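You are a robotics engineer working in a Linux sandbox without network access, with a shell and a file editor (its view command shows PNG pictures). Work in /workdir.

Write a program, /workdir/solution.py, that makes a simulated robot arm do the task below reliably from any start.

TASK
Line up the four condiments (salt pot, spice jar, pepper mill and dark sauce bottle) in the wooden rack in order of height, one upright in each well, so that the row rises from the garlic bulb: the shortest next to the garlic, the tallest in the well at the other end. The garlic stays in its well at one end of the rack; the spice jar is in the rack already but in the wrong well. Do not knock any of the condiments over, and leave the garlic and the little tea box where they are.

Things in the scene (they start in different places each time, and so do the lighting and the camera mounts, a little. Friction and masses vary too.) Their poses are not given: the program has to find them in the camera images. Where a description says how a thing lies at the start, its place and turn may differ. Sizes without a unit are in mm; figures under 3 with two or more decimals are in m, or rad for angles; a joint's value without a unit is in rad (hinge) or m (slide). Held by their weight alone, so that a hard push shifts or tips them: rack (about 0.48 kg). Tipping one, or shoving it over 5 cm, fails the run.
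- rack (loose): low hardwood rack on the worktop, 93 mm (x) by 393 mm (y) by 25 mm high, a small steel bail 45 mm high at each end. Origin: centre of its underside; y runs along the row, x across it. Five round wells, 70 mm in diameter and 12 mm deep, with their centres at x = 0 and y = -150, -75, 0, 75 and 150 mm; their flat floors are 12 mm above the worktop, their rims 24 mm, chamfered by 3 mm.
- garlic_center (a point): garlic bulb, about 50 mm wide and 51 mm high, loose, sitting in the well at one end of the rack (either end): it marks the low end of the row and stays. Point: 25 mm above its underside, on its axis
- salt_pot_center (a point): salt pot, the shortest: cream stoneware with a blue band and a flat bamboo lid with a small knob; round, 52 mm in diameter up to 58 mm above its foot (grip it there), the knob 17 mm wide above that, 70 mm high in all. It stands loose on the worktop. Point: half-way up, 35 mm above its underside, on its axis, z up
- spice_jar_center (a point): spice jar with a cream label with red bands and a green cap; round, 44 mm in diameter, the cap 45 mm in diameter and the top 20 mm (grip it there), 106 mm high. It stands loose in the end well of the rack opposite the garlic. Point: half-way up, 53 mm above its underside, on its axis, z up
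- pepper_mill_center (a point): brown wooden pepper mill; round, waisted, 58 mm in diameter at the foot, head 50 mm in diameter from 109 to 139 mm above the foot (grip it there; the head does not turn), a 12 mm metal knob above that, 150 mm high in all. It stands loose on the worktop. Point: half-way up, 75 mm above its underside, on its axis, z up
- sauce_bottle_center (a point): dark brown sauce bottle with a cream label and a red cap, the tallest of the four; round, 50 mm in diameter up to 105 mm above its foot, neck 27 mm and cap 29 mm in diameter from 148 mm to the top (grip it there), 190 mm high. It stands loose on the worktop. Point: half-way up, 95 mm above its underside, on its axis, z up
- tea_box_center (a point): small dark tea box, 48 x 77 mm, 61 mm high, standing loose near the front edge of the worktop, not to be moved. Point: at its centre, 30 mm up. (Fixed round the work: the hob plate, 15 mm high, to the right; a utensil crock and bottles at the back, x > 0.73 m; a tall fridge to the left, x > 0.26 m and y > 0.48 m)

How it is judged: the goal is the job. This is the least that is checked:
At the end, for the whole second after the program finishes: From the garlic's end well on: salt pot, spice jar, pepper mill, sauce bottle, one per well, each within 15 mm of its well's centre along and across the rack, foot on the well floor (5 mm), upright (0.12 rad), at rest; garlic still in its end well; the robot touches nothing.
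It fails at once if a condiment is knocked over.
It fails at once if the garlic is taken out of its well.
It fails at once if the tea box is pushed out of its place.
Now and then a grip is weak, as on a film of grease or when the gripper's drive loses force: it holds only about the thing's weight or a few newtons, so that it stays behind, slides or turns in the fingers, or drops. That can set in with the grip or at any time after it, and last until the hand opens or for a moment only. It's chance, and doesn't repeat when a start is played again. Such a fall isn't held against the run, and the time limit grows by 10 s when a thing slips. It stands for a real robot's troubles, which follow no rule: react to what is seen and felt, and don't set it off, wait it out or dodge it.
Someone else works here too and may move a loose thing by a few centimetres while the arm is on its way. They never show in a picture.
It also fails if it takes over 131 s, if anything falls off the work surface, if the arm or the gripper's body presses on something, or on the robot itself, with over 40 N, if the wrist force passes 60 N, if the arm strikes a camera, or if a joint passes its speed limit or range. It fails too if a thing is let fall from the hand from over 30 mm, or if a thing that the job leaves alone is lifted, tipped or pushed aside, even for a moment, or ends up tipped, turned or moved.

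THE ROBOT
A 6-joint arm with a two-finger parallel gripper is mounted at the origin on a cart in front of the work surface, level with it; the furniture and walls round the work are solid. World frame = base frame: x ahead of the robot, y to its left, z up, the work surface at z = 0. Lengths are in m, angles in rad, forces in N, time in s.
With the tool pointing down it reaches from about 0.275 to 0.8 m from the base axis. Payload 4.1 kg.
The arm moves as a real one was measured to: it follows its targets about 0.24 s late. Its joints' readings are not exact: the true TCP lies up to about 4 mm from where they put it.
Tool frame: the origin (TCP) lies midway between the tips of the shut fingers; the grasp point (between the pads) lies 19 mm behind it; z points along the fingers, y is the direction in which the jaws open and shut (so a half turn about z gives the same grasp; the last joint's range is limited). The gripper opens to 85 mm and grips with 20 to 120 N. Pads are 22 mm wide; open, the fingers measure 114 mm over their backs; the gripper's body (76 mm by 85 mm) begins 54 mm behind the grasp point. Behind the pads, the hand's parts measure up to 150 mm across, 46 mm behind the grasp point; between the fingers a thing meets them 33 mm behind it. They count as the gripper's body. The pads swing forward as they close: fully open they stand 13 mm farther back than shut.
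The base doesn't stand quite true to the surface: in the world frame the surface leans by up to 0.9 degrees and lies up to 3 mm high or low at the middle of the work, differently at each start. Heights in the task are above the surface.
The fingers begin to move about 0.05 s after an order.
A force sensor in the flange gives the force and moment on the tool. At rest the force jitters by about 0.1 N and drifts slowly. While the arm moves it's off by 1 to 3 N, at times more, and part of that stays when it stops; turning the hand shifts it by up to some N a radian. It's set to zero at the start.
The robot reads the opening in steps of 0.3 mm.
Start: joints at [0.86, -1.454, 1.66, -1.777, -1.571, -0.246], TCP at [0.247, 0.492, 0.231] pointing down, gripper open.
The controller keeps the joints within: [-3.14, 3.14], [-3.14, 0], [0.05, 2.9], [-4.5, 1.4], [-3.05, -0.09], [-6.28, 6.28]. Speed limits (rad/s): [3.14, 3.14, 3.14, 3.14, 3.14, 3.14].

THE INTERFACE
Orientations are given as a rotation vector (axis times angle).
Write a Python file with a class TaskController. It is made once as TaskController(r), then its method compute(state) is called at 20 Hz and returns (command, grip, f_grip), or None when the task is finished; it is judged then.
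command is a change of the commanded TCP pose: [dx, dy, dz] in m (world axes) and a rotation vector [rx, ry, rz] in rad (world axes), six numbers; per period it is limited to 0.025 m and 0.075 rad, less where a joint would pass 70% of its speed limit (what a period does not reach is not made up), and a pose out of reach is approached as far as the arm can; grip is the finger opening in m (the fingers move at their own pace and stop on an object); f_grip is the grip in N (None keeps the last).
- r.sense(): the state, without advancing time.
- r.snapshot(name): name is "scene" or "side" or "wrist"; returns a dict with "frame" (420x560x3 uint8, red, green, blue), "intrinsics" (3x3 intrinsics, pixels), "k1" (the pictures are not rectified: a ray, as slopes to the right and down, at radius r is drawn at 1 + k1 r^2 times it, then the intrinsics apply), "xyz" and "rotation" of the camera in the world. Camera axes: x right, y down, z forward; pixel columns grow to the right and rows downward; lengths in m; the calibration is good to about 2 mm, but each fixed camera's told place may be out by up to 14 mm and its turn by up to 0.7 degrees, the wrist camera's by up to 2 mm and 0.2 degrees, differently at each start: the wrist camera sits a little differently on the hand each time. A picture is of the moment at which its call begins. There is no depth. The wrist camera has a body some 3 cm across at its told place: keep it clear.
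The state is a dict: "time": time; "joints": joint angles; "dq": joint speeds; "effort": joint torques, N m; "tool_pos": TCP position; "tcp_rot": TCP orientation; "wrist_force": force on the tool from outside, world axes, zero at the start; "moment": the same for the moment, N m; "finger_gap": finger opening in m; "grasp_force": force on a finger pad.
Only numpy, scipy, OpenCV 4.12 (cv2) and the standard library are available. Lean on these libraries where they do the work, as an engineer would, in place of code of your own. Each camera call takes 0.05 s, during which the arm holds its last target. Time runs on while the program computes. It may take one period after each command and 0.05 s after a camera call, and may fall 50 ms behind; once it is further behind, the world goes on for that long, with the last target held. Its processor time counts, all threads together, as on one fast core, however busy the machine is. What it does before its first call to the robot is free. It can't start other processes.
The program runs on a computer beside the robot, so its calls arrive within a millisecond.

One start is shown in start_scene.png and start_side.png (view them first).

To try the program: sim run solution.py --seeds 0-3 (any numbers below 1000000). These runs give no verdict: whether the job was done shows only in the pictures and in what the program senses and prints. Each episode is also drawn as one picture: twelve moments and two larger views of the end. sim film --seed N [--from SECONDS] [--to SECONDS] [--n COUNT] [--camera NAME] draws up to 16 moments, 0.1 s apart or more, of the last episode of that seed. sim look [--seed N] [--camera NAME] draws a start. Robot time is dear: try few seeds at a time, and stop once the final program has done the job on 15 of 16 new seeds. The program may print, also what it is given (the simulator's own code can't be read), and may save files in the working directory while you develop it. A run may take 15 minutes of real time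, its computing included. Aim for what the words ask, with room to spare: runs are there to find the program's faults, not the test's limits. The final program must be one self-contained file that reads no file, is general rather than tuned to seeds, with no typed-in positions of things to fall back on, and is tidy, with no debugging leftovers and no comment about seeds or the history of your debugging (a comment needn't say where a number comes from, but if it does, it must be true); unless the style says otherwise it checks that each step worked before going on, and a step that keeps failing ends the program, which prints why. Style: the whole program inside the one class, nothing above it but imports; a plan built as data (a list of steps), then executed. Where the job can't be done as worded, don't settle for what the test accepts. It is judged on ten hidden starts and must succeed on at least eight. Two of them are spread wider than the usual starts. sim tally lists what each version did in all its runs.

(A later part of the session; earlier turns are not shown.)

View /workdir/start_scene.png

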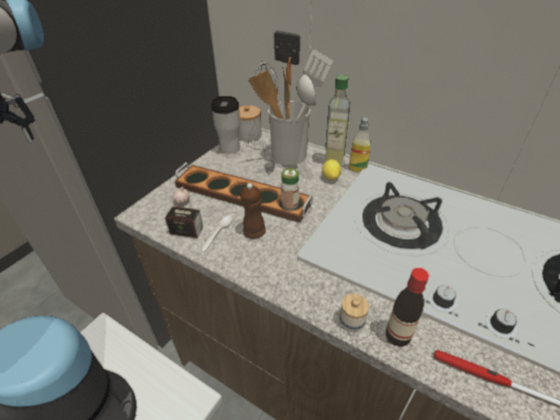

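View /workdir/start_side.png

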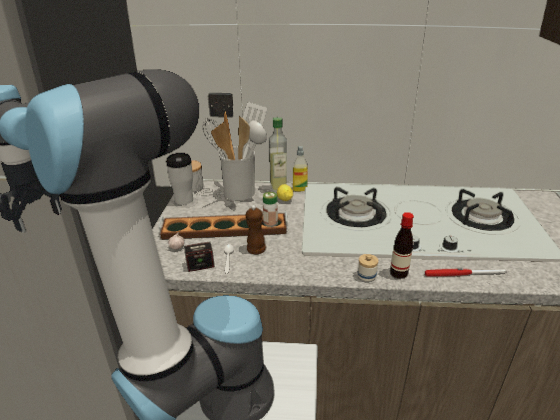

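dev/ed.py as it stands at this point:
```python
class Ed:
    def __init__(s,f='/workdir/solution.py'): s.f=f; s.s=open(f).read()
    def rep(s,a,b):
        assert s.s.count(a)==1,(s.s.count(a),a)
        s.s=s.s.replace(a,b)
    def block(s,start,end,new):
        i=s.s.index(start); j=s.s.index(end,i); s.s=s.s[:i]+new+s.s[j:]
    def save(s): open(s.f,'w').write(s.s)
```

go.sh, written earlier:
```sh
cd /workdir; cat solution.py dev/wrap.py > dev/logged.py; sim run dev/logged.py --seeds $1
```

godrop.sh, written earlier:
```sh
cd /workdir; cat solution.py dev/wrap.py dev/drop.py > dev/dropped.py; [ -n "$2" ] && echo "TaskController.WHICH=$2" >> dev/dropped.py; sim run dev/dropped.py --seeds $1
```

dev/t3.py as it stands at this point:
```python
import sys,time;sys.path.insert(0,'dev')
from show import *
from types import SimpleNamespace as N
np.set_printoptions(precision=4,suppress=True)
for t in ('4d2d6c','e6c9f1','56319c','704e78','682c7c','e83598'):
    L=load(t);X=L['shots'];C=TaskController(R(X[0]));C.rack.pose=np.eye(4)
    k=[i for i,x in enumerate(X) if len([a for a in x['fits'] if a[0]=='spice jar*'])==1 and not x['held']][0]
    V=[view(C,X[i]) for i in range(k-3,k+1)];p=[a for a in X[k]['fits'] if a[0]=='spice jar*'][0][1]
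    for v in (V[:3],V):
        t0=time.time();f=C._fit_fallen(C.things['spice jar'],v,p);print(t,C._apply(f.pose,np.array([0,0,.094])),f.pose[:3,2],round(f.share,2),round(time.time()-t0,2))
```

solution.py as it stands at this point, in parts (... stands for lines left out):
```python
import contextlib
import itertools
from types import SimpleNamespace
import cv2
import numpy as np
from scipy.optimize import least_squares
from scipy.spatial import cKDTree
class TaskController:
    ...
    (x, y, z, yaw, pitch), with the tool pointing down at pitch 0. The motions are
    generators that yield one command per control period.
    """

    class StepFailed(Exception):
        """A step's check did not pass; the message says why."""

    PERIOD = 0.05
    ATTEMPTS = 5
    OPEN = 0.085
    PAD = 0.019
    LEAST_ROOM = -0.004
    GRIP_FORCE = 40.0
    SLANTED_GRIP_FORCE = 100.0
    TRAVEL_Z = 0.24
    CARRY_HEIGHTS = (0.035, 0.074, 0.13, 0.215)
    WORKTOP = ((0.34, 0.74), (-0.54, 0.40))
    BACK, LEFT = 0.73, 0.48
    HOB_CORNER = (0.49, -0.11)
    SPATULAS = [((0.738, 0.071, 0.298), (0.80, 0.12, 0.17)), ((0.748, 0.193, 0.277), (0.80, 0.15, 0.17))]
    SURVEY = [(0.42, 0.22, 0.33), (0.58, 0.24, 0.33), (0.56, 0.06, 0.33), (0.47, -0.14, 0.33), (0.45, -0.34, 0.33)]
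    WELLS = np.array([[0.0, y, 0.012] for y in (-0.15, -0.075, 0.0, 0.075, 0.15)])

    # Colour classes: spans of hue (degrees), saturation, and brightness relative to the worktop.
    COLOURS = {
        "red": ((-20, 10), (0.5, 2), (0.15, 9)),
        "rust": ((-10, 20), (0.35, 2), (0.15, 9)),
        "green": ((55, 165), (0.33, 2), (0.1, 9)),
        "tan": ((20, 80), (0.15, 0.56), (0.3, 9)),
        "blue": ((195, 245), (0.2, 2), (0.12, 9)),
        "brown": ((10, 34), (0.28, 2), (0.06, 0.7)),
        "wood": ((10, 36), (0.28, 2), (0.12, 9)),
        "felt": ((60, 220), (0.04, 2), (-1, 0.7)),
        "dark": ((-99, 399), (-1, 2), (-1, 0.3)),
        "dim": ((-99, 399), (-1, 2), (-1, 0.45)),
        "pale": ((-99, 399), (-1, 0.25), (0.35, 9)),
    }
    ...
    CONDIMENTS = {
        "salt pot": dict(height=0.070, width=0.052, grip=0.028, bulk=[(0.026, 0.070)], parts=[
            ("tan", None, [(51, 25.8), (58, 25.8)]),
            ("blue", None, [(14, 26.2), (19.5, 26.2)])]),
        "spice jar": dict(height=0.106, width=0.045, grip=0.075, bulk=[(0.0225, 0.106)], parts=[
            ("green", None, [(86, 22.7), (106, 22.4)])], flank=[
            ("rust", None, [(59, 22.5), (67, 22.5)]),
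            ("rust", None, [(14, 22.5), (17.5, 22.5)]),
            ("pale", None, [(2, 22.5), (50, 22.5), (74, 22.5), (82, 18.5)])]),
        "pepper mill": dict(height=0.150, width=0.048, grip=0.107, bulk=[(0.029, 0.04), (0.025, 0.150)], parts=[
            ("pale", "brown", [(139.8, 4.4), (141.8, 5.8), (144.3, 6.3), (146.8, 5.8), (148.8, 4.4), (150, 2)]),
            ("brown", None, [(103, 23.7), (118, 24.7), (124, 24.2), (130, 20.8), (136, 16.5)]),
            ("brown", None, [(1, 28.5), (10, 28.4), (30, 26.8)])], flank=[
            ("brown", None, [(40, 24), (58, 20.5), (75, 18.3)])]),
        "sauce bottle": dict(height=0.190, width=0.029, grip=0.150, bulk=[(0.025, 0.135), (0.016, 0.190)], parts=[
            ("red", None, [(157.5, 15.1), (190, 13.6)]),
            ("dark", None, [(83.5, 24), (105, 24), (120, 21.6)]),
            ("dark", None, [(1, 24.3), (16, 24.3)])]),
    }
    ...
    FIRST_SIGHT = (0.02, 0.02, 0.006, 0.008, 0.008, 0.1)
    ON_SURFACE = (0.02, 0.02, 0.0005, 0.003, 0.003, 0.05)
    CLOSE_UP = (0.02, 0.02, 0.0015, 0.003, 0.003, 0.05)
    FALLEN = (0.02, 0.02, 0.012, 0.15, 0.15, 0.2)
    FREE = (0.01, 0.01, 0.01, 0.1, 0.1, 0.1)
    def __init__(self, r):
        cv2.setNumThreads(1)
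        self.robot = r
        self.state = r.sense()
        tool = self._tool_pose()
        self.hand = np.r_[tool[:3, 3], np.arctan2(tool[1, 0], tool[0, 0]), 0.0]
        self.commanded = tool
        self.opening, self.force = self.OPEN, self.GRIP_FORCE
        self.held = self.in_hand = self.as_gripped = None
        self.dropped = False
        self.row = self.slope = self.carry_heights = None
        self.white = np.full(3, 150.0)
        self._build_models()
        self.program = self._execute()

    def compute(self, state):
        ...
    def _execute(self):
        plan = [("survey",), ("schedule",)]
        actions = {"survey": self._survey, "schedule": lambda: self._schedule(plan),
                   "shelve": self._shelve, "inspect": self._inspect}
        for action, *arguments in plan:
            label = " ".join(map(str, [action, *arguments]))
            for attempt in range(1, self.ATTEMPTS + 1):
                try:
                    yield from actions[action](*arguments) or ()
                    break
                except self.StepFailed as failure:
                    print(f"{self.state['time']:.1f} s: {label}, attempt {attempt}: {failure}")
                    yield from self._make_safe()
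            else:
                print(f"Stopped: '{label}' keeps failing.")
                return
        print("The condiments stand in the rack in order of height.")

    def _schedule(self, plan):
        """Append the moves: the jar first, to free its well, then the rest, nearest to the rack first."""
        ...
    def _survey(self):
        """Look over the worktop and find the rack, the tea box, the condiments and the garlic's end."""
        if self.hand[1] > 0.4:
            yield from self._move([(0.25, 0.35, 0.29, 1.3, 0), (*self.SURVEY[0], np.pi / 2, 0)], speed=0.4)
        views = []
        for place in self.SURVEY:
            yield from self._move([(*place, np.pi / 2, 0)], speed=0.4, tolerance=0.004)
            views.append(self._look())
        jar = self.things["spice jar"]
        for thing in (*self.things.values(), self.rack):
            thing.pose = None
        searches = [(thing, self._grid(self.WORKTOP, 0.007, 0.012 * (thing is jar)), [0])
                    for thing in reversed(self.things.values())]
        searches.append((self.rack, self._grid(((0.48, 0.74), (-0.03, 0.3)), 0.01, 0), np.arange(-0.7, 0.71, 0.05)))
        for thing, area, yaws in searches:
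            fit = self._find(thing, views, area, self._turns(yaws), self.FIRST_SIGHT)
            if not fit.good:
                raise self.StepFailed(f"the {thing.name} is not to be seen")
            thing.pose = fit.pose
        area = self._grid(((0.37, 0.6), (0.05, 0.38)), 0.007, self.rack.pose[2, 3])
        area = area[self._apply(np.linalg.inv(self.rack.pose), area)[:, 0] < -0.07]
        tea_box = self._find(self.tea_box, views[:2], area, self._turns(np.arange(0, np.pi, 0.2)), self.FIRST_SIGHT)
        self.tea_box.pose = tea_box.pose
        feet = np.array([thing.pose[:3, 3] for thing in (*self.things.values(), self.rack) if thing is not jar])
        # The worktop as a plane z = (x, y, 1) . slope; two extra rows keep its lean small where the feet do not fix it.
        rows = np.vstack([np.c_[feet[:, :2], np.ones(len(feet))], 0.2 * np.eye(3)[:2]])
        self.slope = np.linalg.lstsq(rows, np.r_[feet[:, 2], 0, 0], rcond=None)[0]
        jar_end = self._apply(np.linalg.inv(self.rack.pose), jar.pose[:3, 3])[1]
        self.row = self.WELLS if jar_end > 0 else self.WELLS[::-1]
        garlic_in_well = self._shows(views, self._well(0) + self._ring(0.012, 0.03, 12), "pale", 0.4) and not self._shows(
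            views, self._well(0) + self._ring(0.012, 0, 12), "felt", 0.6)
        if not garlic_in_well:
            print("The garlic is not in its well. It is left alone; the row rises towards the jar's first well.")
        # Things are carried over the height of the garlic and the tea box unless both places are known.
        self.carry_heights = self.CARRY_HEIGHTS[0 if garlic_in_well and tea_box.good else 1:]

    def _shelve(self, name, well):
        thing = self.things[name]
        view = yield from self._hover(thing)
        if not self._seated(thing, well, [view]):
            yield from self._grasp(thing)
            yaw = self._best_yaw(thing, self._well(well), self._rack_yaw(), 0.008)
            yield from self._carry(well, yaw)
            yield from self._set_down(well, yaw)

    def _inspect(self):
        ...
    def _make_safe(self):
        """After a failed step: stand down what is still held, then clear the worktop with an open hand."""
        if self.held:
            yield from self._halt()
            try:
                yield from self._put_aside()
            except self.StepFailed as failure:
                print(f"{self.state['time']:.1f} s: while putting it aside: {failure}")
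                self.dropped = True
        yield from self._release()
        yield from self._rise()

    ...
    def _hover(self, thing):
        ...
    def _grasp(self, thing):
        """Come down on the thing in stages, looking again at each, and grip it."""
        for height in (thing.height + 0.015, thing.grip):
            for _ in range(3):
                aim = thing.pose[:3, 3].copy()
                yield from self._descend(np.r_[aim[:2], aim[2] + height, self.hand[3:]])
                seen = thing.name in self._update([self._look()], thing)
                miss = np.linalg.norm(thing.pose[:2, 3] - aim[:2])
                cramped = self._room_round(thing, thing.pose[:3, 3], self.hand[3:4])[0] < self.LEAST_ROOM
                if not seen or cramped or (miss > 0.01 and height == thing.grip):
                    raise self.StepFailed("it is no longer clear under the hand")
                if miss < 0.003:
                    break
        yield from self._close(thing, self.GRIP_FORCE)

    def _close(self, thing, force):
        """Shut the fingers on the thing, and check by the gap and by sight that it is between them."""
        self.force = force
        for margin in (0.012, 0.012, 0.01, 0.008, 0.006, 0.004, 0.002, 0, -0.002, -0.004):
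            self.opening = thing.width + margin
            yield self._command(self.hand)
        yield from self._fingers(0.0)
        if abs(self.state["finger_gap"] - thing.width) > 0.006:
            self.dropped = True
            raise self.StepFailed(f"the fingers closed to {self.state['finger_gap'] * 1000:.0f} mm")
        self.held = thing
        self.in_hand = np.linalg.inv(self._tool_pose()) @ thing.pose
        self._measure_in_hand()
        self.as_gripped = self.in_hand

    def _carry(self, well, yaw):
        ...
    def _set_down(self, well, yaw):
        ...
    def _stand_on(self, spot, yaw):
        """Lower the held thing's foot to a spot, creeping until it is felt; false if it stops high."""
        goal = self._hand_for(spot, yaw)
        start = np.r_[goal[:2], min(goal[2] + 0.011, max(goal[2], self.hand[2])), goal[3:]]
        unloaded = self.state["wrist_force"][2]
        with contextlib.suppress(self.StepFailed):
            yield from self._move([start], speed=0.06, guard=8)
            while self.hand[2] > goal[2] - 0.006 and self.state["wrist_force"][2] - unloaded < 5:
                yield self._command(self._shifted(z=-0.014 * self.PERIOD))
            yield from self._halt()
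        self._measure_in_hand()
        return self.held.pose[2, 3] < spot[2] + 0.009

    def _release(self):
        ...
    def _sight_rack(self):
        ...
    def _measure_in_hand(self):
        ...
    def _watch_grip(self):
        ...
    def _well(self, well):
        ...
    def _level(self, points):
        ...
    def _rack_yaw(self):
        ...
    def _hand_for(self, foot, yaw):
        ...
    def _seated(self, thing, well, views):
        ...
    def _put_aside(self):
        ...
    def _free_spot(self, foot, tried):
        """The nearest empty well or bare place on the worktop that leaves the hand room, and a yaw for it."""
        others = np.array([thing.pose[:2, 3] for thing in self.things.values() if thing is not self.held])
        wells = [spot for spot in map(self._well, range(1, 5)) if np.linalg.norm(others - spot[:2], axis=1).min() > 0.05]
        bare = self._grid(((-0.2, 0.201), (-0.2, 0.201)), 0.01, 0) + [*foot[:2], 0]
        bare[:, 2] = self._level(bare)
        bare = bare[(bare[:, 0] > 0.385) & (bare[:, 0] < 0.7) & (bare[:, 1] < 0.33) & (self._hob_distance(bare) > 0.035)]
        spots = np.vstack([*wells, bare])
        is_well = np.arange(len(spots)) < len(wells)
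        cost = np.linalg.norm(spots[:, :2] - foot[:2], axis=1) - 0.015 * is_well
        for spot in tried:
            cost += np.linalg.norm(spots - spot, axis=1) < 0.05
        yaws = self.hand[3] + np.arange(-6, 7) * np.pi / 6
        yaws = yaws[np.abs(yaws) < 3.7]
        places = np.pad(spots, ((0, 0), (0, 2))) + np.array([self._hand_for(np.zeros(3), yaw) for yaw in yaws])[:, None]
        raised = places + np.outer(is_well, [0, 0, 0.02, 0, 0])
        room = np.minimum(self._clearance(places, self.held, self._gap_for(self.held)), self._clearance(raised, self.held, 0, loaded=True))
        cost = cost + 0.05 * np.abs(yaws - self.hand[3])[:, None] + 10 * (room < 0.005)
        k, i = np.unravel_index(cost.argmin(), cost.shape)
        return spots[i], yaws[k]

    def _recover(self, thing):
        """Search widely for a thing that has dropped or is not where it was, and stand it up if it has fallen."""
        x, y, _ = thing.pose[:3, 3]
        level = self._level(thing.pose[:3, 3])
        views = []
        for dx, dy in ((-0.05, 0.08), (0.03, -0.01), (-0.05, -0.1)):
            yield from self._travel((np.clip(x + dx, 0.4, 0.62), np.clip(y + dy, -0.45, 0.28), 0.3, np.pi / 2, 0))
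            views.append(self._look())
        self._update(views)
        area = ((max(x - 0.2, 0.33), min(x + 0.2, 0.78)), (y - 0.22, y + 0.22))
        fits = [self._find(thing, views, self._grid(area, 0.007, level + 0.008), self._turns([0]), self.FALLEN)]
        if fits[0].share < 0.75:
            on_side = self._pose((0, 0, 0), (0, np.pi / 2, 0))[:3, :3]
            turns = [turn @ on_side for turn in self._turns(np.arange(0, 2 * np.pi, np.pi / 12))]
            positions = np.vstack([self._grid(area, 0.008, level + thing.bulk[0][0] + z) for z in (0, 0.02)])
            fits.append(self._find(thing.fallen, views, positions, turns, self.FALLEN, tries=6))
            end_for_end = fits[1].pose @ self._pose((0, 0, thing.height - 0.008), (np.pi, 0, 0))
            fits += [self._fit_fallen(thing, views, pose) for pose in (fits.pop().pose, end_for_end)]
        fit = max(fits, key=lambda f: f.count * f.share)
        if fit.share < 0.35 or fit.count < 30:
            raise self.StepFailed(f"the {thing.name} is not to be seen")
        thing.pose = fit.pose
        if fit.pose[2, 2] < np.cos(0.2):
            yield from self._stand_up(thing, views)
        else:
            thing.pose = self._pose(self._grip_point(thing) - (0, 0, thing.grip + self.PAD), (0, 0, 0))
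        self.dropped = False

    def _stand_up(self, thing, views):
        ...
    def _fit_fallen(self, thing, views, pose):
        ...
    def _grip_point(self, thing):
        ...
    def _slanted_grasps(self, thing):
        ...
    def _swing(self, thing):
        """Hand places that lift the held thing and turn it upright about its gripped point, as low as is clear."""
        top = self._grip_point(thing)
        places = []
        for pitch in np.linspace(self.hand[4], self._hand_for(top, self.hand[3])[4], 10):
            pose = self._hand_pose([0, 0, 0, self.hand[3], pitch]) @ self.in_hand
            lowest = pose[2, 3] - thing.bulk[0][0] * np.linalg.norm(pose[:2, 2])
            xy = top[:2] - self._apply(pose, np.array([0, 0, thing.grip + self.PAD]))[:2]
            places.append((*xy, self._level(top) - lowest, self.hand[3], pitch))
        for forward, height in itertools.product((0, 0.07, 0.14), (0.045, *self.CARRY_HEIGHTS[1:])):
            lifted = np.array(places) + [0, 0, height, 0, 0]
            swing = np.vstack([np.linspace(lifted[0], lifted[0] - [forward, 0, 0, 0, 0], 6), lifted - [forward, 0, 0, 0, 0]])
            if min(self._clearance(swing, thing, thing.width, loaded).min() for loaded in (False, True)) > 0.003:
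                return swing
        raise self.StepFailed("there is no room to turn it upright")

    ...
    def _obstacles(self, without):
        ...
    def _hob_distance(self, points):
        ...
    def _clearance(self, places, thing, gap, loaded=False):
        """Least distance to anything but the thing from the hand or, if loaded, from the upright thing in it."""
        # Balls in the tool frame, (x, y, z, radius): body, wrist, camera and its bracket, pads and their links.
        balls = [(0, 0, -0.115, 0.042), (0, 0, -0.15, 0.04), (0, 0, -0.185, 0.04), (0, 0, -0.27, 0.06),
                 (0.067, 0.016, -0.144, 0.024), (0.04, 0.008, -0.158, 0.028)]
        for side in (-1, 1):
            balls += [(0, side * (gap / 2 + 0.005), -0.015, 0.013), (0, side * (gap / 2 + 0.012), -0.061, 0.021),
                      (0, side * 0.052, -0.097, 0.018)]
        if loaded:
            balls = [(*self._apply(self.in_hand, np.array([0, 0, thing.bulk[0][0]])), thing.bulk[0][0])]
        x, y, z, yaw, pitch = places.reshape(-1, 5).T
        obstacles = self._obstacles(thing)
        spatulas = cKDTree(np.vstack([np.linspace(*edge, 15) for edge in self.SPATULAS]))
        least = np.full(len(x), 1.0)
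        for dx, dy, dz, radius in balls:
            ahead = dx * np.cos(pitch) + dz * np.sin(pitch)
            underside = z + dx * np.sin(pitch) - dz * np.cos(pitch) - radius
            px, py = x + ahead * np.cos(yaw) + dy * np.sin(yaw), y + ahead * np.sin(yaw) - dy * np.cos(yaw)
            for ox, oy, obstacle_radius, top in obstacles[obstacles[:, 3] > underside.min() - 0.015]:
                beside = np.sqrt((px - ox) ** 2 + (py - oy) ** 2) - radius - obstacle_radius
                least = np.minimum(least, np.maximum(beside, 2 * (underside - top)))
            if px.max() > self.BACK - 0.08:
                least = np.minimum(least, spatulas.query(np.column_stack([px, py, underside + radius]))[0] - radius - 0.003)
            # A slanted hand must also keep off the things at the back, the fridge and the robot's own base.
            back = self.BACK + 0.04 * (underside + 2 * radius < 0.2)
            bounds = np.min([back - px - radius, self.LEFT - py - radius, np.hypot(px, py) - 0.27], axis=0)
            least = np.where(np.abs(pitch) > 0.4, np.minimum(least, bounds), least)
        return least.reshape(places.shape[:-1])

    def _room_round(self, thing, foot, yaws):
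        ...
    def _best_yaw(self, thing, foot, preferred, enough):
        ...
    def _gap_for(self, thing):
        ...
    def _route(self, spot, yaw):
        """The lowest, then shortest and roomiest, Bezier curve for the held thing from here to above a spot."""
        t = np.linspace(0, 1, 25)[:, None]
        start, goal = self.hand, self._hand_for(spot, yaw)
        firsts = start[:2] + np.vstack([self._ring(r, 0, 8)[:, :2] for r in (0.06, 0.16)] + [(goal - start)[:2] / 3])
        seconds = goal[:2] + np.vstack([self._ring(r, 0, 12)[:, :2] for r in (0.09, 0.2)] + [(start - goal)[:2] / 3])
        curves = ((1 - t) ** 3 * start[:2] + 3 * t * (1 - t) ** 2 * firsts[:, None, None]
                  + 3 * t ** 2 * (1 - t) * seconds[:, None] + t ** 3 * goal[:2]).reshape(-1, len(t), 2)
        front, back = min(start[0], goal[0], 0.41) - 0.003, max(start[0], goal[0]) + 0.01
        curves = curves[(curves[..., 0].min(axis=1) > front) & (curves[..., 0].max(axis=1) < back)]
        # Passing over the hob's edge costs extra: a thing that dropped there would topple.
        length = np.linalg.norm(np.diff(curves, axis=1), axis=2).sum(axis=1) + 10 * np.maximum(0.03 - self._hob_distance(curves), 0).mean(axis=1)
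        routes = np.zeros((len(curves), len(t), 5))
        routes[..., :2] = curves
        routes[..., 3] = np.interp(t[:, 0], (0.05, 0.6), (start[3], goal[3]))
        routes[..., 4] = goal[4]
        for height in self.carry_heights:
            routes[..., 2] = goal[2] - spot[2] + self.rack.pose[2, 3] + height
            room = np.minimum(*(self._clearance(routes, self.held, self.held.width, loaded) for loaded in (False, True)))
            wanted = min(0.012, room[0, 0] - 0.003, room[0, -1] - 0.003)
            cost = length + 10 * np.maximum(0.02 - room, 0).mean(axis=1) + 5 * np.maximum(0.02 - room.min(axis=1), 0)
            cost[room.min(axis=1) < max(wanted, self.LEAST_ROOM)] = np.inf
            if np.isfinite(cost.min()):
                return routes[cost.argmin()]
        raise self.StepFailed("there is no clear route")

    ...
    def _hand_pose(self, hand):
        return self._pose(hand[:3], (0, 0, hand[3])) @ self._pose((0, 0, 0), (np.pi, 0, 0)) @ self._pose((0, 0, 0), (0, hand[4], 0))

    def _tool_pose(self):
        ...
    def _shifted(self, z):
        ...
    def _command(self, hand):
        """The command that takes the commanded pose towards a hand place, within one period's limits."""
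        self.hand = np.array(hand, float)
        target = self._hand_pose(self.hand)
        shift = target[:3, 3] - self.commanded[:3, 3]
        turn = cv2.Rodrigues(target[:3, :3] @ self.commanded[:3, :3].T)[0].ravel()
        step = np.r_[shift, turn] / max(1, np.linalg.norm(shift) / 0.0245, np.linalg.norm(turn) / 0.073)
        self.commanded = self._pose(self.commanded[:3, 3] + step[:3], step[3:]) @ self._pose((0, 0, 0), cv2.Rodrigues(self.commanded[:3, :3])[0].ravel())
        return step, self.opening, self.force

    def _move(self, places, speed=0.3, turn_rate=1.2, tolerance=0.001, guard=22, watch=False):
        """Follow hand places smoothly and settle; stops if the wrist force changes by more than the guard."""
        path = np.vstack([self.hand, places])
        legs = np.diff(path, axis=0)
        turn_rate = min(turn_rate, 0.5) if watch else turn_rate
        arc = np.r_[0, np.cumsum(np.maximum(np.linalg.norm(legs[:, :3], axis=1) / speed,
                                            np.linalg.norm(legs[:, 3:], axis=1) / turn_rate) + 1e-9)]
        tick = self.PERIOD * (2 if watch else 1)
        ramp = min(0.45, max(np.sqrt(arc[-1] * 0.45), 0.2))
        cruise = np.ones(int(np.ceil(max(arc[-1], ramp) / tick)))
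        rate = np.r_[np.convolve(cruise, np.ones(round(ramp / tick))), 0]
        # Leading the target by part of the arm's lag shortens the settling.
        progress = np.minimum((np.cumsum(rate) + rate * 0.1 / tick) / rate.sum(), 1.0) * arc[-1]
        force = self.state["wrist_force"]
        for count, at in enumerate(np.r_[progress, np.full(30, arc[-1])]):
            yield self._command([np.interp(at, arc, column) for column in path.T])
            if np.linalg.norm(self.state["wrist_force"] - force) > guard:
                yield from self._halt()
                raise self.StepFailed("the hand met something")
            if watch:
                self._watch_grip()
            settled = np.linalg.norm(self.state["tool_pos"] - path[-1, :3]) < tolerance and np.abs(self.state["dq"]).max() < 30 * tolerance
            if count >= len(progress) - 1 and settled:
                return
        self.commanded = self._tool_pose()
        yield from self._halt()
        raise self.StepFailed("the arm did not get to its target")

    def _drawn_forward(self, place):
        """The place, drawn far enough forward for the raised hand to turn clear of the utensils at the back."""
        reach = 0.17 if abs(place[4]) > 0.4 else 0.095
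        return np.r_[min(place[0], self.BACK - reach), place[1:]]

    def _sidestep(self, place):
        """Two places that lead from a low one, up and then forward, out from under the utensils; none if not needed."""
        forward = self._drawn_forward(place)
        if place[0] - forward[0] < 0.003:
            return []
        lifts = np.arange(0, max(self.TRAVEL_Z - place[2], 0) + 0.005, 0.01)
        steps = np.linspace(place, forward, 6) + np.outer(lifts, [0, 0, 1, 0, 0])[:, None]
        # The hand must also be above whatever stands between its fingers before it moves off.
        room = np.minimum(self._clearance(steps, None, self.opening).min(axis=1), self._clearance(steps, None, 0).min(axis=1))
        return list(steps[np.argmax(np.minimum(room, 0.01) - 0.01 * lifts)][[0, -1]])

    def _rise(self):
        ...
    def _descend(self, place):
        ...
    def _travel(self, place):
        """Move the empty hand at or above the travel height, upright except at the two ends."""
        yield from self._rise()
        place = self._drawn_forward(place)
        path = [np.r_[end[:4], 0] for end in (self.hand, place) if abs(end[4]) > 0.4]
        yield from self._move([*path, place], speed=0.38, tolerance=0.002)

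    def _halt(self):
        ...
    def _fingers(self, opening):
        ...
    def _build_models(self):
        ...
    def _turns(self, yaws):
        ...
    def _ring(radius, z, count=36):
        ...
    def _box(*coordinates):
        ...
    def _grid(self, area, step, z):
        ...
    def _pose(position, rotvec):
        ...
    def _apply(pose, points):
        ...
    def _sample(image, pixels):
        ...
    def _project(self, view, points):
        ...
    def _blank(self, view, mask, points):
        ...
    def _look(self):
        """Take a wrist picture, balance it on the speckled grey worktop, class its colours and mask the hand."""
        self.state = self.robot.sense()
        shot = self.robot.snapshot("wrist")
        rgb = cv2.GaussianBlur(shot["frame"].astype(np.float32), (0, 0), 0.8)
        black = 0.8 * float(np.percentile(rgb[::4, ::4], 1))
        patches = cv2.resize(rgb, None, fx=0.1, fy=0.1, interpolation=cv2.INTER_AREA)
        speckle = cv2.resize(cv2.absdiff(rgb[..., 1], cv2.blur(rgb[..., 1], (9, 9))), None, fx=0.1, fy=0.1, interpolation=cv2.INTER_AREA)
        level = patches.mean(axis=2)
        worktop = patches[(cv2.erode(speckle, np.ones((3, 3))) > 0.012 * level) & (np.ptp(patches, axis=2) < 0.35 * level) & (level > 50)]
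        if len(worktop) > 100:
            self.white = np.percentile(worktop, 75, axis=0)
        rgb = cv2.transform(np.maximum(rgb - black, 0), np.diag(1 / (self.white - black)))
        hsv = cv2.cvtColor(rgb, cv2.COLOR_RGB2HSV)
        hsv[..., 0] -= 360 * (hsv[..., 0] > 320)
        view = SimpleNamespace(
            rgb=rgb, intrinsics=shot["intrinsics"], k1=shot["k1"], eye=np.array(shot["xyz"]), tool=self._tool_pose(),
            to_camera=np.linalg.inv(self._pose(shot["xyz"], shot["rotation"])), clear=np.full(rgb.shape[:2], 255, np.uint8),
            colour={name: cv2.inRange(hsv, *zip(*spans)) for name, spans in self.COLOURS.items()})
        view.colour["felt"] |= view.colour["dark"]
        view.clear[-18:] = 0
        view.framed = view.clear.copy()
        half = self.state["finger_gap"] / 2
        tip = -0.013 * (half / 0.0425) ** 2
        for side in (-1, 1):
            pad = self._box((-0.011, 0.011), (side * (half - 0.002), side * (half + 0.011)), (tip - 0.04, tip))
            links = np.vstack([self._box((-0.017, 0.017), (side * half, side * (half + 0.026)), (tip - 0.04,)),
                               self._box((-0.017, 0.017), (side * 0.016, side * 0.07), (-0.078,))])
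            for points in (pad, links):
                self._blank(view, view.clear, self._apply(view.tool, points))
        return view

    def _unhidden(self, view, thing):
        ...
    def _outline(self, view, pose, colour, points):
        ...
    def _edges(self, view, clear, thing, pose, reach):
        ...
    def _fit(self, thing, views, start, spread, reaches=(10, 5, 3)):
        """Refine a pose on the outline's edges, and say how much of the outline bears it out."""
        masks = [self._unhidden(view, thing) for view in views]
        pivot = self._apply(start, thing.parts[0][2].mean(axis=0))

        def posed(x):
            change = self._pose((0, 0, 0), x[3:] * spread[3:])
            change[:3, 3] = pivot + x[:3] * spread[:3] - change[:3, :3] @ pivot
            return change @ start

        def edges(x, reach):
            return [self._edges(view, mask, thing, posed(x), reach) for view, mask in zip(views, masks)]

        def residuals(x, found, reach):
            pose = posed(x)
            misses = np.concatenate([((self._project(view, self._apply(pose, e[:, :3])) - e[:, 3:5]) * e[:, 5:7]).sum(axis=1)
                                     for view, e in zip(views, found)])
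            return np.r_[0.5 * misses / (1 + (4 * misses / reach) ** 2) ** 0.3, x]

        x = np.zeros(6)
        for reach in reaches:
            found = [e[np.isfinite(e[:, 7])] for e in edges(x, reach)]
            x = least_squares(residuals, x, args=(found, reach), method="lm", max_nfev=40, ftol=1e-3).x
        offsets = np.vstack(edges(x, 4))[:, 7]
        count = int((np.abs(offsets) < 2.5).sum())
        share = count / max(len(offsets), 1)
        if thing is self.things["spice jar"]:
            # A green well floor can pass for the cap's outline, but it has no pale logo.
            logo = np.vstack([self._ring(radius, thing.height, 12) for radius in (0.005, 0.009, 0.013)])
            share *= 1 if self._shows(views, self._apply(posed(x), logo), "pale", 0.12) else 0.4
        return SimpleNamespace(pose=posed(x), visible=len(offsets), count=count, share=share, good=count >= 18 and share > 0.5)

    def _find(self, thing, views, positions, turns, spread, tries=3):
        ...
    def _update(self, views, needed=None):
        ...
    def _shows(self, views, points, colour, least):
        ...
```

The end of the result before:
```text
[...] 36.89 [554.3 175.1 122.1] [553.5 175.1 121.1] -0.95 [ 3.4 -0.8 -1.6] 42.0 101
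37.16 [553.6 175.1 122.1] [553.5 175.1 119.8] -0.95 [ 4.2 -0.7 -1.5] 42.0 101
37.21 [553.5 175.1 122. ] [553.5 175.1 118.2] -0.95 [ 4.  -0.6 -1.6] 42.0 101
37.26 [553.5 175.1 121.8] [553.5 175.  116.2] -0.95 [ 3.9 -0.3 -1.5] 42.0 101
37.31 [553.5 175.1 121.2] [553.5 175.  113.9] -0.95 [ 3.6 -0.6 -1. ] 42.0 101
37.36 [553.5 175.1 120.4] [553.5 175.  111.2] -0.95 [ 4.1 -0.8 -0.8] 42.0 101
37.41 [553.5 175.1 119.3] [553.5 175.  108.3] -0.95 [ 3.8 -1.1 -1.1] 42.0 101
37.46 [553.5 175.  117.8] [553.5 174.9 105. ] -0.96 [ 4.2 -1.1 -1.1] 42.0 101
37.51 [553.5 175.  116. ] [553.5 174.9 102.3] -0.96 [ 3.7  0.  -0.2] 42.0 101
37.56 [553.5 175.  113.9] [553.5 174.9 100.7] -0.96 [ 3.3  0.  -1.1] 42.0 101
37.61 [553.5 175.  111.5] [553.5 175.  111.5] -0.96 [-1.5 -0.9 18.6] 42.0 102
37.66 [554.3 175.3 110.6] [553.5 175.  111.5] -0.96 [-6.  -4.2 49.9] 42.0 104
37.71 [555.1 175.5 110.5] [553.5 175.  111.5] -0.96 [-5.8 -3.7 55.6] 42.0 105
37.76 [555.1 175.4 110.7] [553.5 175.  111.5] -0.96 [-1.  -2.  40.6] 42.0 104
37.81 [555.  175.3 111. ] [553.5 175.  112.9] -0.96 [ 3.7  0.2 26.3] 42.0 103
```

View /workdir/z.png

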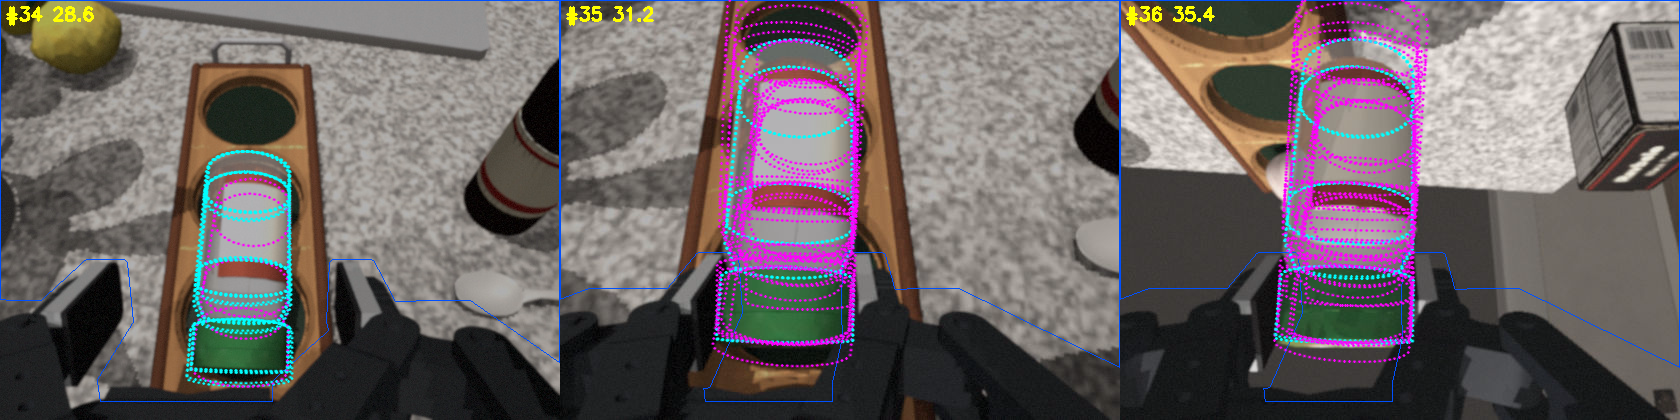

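```bash
cd /workdir && cp solution.py dev/solution_before_tidy.py && cat > dev/e9.py <<'E'
import sys; sys.path.insert(0,'dev')
from ed import Ed
e=Ed()
e.block('    PERIOD = 0.05\n','\n    # Colour classes','''    PERIOD = 0.05
    ATTEMPTS = 5
    OPEN = 0.085
    PAD = 0.019  # from the TCP back to the middle of the pads
    LEAST_ROOM = -0.004  # the clearance model encloses things generously, so it may overlap a little
    GRIP_FORCE = 40.0
    SLANTED_GRIP_FORCE = 100.0
    TRAVEL_Z = 0.24
    CARRY_HEIGHTS = (0.035, 0.074, 0.13, 0.215)  # of a held thing's foot; the lowest that is clear is used

    # The fixed furniture: the things at the back, the fridge, the hob's near left corner,
    # and the edges (tip, root) of two utensils that lean out of the crock.
    BACK, LEFT = 0.73, 0.48
    HOB_CORNER = (0.49, -0.11)
    SPATULAS = [((0.738, 0.071, 0.298), (0.80, 0.12, 0.17)), ((0.748, 0.193, 0.277), (0.80, 0.15, 0.17))]

    # The (x, y) spans that are searched, and the hand positions from which they are seen.
    WORKTOP = ((0.34, 0.74), (-0.54, 0.40))
    SURVEY = [(0.42, 0.22, 0.33), (0.58, 0.24, 0.33), (0.56, 0.06, 0.33), (0.47, -0.14, 0.33), (0.45, -0.34, 0.33)]

    # The centres of the wells' floors in the rack's frame.
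    WELLS = np.array([[0.0, y, 0.012] for y in (-0.15, -0.075, 0.0, 0.075, 0.15)])
''')
e.rep('''        self.dropped = False
        self.row = self.slope = self.carry_heights = None
''','''        self.lost = False  # whether the thing being worked on has to be searched for
        self.row = self.slope = self.carry_heights = self.garlic_in_well = None
''')
e.s=e.s.replace('self.dropped','self.lost')
e.rep('''        print("The condiments stand in the rack in order of height.")
''','''        print("The condiments stand in the rack in order of height.")
        if not self.garlic_in_well:
            print("The job is not done as worded: the garlic was not in its well, and it has been left where it was.")
''')
e.block('        garlic_in_well = self._shows','\n    def _shelve','''        bulb_shows = self._shows(views, self._well(0) + self._ring(0.012, 0.03, 12), "pale", 0.4)
        floor_shows = self._shows(views, self._well(0) + self._ring(0.012, 0, 12), "felt", 0.6)
        self.garlic_in_well = bulb_shows and not floor_shows
        if not self.garlic_in_well:
            print("The garlic is not in its well. It is left alone; the row rises towards the jar's first well.")
        # Things are carried over the height of the garlic and the tea box unless both places are known.
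        self.carry_heights = self.CARRY_HEIGHTS[0 if self.garlic_in_well and tea_box.good else 1:]
''')
e.rep('''                seen = thing.name in self._update([self._look()], thing)
''','''                self.lost = thing.name not in self._update([self._look()], thing)
''')
e.rep('if not seen or cramped or','if self.lost or cramped or')
e.rep('"""Shut the fingers on the thing, and check by the gap and by sight that it is between them."""',
      '"""Shut the fingers on the thing, check by the gap that it is between them, and see how it sits."""')
e.rep('''            yield from self._move([start], speed=0.06, guard=8)
''','''            yield from self._move([start], speed=0.025 if self._slanted(goal) else 0.05, guard=8)
''')
e.rep('''        room = np.minimum(self._clearance(places, self.held, self._gap_for(self.held)), self._clearance(raised, self.held, 0, loaded=True))
        cost = cost + 0.05 * np.abs(yaws - self.hand[3])[:, None] + 10 * (room < 0.005)
''','''        room = np.minimum(self._clearance(places, self.held, self._gap_for(self.held)),
                          self._clearance(raised, self.held, 0, loaded=True))
        cost = cost + 0.05 * np.abs(yaws - self.hand[3])[:, None] + 10 * (room < 0.005)
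        if self._slanted(self.hand):
            # The foot's place is less well known in a slanted hand.
            cost += 0.2 * (room < 0.02)
''')
e.rep('''            lowest = pose[2, 3] - thing.bulk[0][0] * np.linalg.norm(pose[:2, 2])
''','''            lowest = pose[2, 3] + min(thing.height * pose[2, 2], 0) - thing.bulk[0][0] * np.linalg.norm(pose[:2, 2])
''')
e.rep('''        length = np.linalg.norm(np.diff(curves, axis=1), axis=2).sum(axis=1) + 10 * np.maximum(0.03 - self._hob_distance(curves), 0).mean(axis=1)
''','''        length += 10 * np.maximum(0.03 - self._hob_distance(curves), 0).mean(axis=1)
''')
e.rep('''        # Passing over the hob's edge''','''        length = np.linalg.norm(np.diff(curves, axis=1), axis=2).sum(axis=1)
        # Passing over the hob's edge''')
e.rep('''        return self._pose(hand[:3], (0, 0, hand[3])) @ self._pose((0, 0, 0), (np.pi, 0, 0)) @ self._pose((0, 0, 0), (0, hand[4], 0))
''','''        pointing_down = self._pose(hand[:3], (0, 0, hand[3])) @ self._pose((0, 0, 0), (np.pi, 0, 0))
        return pointing_down @ self._pose((0, 0, 0), (0, hand[4], 0))

    @staticmethod
    def _slanted(hand):
        return np.abs(hand[..., 4]) > 0.4
''')
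e.rep('np.where(np.abs(pitch) > 0.4,','np.where(self._slanted(places).ravel(),')
e.rep('0.17 if abs(place[4]) > 0.4 else','0.17 if self._slanted(place) else')
e.rep('''        place = self._drawn_forward(place)
        path = [np.r_[end[:4], 0] for end in (self.hand, place) if abs(end[4]) > 0.4]''','''        place = self._drawn_forward(np.array(place))
        path = [np.r_[end[:4], 0] for end in (self.hand, place) if self._slanted(end)]''')
e.rep('''        self.commanded = self._pose(self.commanded[:3, 3] + step[:3], step[3:]) @ self._pose((0, 0, 0), cv2.Rodrigues(self.commanded[:3, :3])[0].ravel())
''','''        rotation = self._pose((0, 0, 0), cv2.Rodrigues(self.commanded[:3, :3])[0].ravel())
        self.commanded = self._pose(self.commanded[:3, 3] + step[:3], step[3:]) @ rotation
''')
e.rep('''            settled = np.linalg.norm(self.state["tool_pos"] - path[-1, :3]) < tolerance and np.abs(self.state["dq"]).max() < 30 * tolerance
            if count >= len(progress) - 1 and settled:
''','''            arrived = count >= len(progress) - 1 and np.linalg.norm(self.state["tool_pos"] - path[-1, :3]) < tolerance
            if arrived and np.abs(self.state["dq"]).max() < 30 * tolerance:
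''')
e.rep('''        patches = cv2.resize(rgb, None, fx=0.1, fy=0.1, interpolation=cv2.INTER_AREA)
        speckle = cv2.resize(cv2.absdiff(rgb[..., 1], cv2.blur(rgb[..., 1], (9, 9))), None, fx=0.1, fy=0.1, interpolation=cv2.INTER_AREA)
        level = patches.mean(axis=2)
        worktop = patches[(cv2.erode(speckle, np.ones((3, 3))) > 0.012 * level) & (np.ptp(patches, axis=2) < 0.35 * level) & (level > 50)]
''','''        detail = cv2.absdiff(rgb[..., 1], cv2.blur(rgb[..., 1], (9, 9)))
        patches, speckle = (cv2.resize(image, None, fx=0.1, fy=0.1, interpolation=cv2.INTER_AREA) for image in (rgb, detail))
        level = patches.mean(axis=2)
        speckled = cv2.erode(speckle, np.ones((3, 3))) > 0.012 * level
        worktop = patches[speckled & (np.ptp(patches, axis=2) < 0.35 * level) & (level > 50)]
''')
e.rep('''            to_camera=np.linalg.inv(self._pose(shot["xyz"], shot["rotation"])), clear=np.full(rgb.shape[:2], 255, np.uint8),
''','''            to_camera=np.linalg.inv(self._pose(shot["xyz"], shot["rotation"])),
            clear=np.full(rgb.shape[:2], 255, np.uint8),
''')
e.rep('''        return SimpleNamespace(pose=posed(x), visible=len(offsets), count=count, share=share, good=count >= 18 and share > 0.5)
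''','''        good = count >= 18 and share > 0.5
        return SimpleNamespace(pose=posed(x), visible=len(offsets), count=count, share=share, good=good)
''')
e.rep('''        room = np.minimum(self._clearance(steps, None, self.opening).min(axis=1), self._clearance(steps, None, 0).min(axis=1))
''','''        room = np.minimum(*(self._clearance(steps, None, gap).min(axis=1) for gap in (self.opening, 0)))
''')
e.save()
E
python3 dev/e9.py && python3 -m py_compile solution.py && awk 'length>125{print FILENAME":"NR": "length}' solution.py; grep -n "dropped" solution.py dev/wrap.py; bash dev/godrop.sh 24 "['spice jar']" 2>&1 | tail -30; bash dev/go.sh 11 2>&1 | tail -30
```

```text
solution.py:418:        """Search widely for a thing that has dropped or is not where it was, and stand it up if it has fallen."""
solution.py:585:        # Passing over the hob's edge costs extra: a thing that dropped there would topple.
seed 24: ran (106.12 s, 4.57 s of it while the program computed)
  peaks (forces smoothed over 0.04 s; joint_speed as a share of its limit): {'wrist_N': 20.32, 'joint_speed': 0.42}; upsets: ['salt_pot was moved 35 mm at 70.5 s']
  printed:
    log f94353
      15.3 DROP spice jar [0.653 0.063 0.112]
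    15.6 s: shelve spice jar 2, attempt 1: it slipped in the fingers
    15.8 s: while putting it aside: it is out of the fingers
      41.2 stand spice jar True hand -1.2 foot -1.2
      55.2 stand spice jar True hand +0.9 foot +1.3
      56.4 seated spice jar True [-2.2  5.   1.3] [-0.    0.01] 1.00 72
      66.9 stand sauce bottle True hand +1.4 foot +1.5
      68.2 seated sauce bottle True [-0.5  0.1  1.7] [-0.01 -0.01] 0.92 95
      84.2 stand salt pot True hand +1.4 foot +1.5
      85.4 seated salt pot True [-0.2  0.1  1.9] [-0.01 -0.01] 0.84 83
      99.7 stand pepper mill True hand +3.5 foot +2.8
      101.0 seated pepper mill True [-0.2 -0.2  3.8] [-0.   -0.03] 0.90 105
      104.6 seated salt pot True [-1.   0.1  1.7] [ 0. -0.] 1.00 38
      104.6 seated spice jar True [-3.   6.   0.4] [-0.   -0.01] 1.00 43
      104.6 seated pepper mill True [-1.2 -0.2  4.2] [ 0.01 -0.03] 0.90 112
      104.6 seated sauce bottle True [ 0.4 -0.8  0.7] [-0.01 -0.01] 0.91 69
    The condiments stand in the rack in order of height.
seed 24 drawn, picture: /workdir/pics/film_46_24.png
1 run
seed 11: ran (79.26 s, 1.41 s of it while the program computed)
  peaks (forces smoothed over 0.04 s; joint_speed as a share of its limit): {'wrist_N': 22.18, 'joint_speed': 0.53}
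  printed:
    log 303f43
    The garlic is not in its well. It is left alone; the row rises towards the jar's first well.
      21.1 stand spice jar True hand +1.9 foot +2.3
      22.3 seated spice jar True [1.9 0.8 2.5] [-0.   -0.01] 1.00 72
      34.6 stand pepper mill True hand +3.7 foot +3.7
      35.9 seated pepper mill True [-0.1  0.3  5.2] [0.   0.02] 0.90 105
      48.5 stand salt pot True hand +2.3 foot +2.5
      49.8 seated salt pot True [-0.2 -0.4  2.9] [0.01 0.01] 0.82 81
    57.2 s: shelve sauce bottle 4, attempt 1: it slipped in the fingers
      60.2 stand sauce bottle True hand +1.7 foot +1.6
      73.6 stand sauce bottle True hand +3.4 foot +3.9
      74.8 seated sauce bottle True [0.2 0.5 5.4] [-0.01 -0.01] 0.88 90
      77.7 seated salt pot True [ 0.5 -0.2  1.8] [-0.  0.] 1.00 38
      77.7 seated spice jar True [ 2.8 -0.3  1. ] [-0.    0.01] 1.00 45
      77.7 seated pepper mill True [-0.5  1.9  2.2] [0.01 0.01] 0.78 118
      77.7 seated sauce bottle True [0.7 1.4 1.2] [-0.01  0.  ] 0.74 68
    The condiments stand in the rack in order of height.
    The job is not done as worded: the garlic was not in its well, and it has been left where it was.
seed 11 drawn, picture: /workdir/pics/film_47_11.png
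1 run
```

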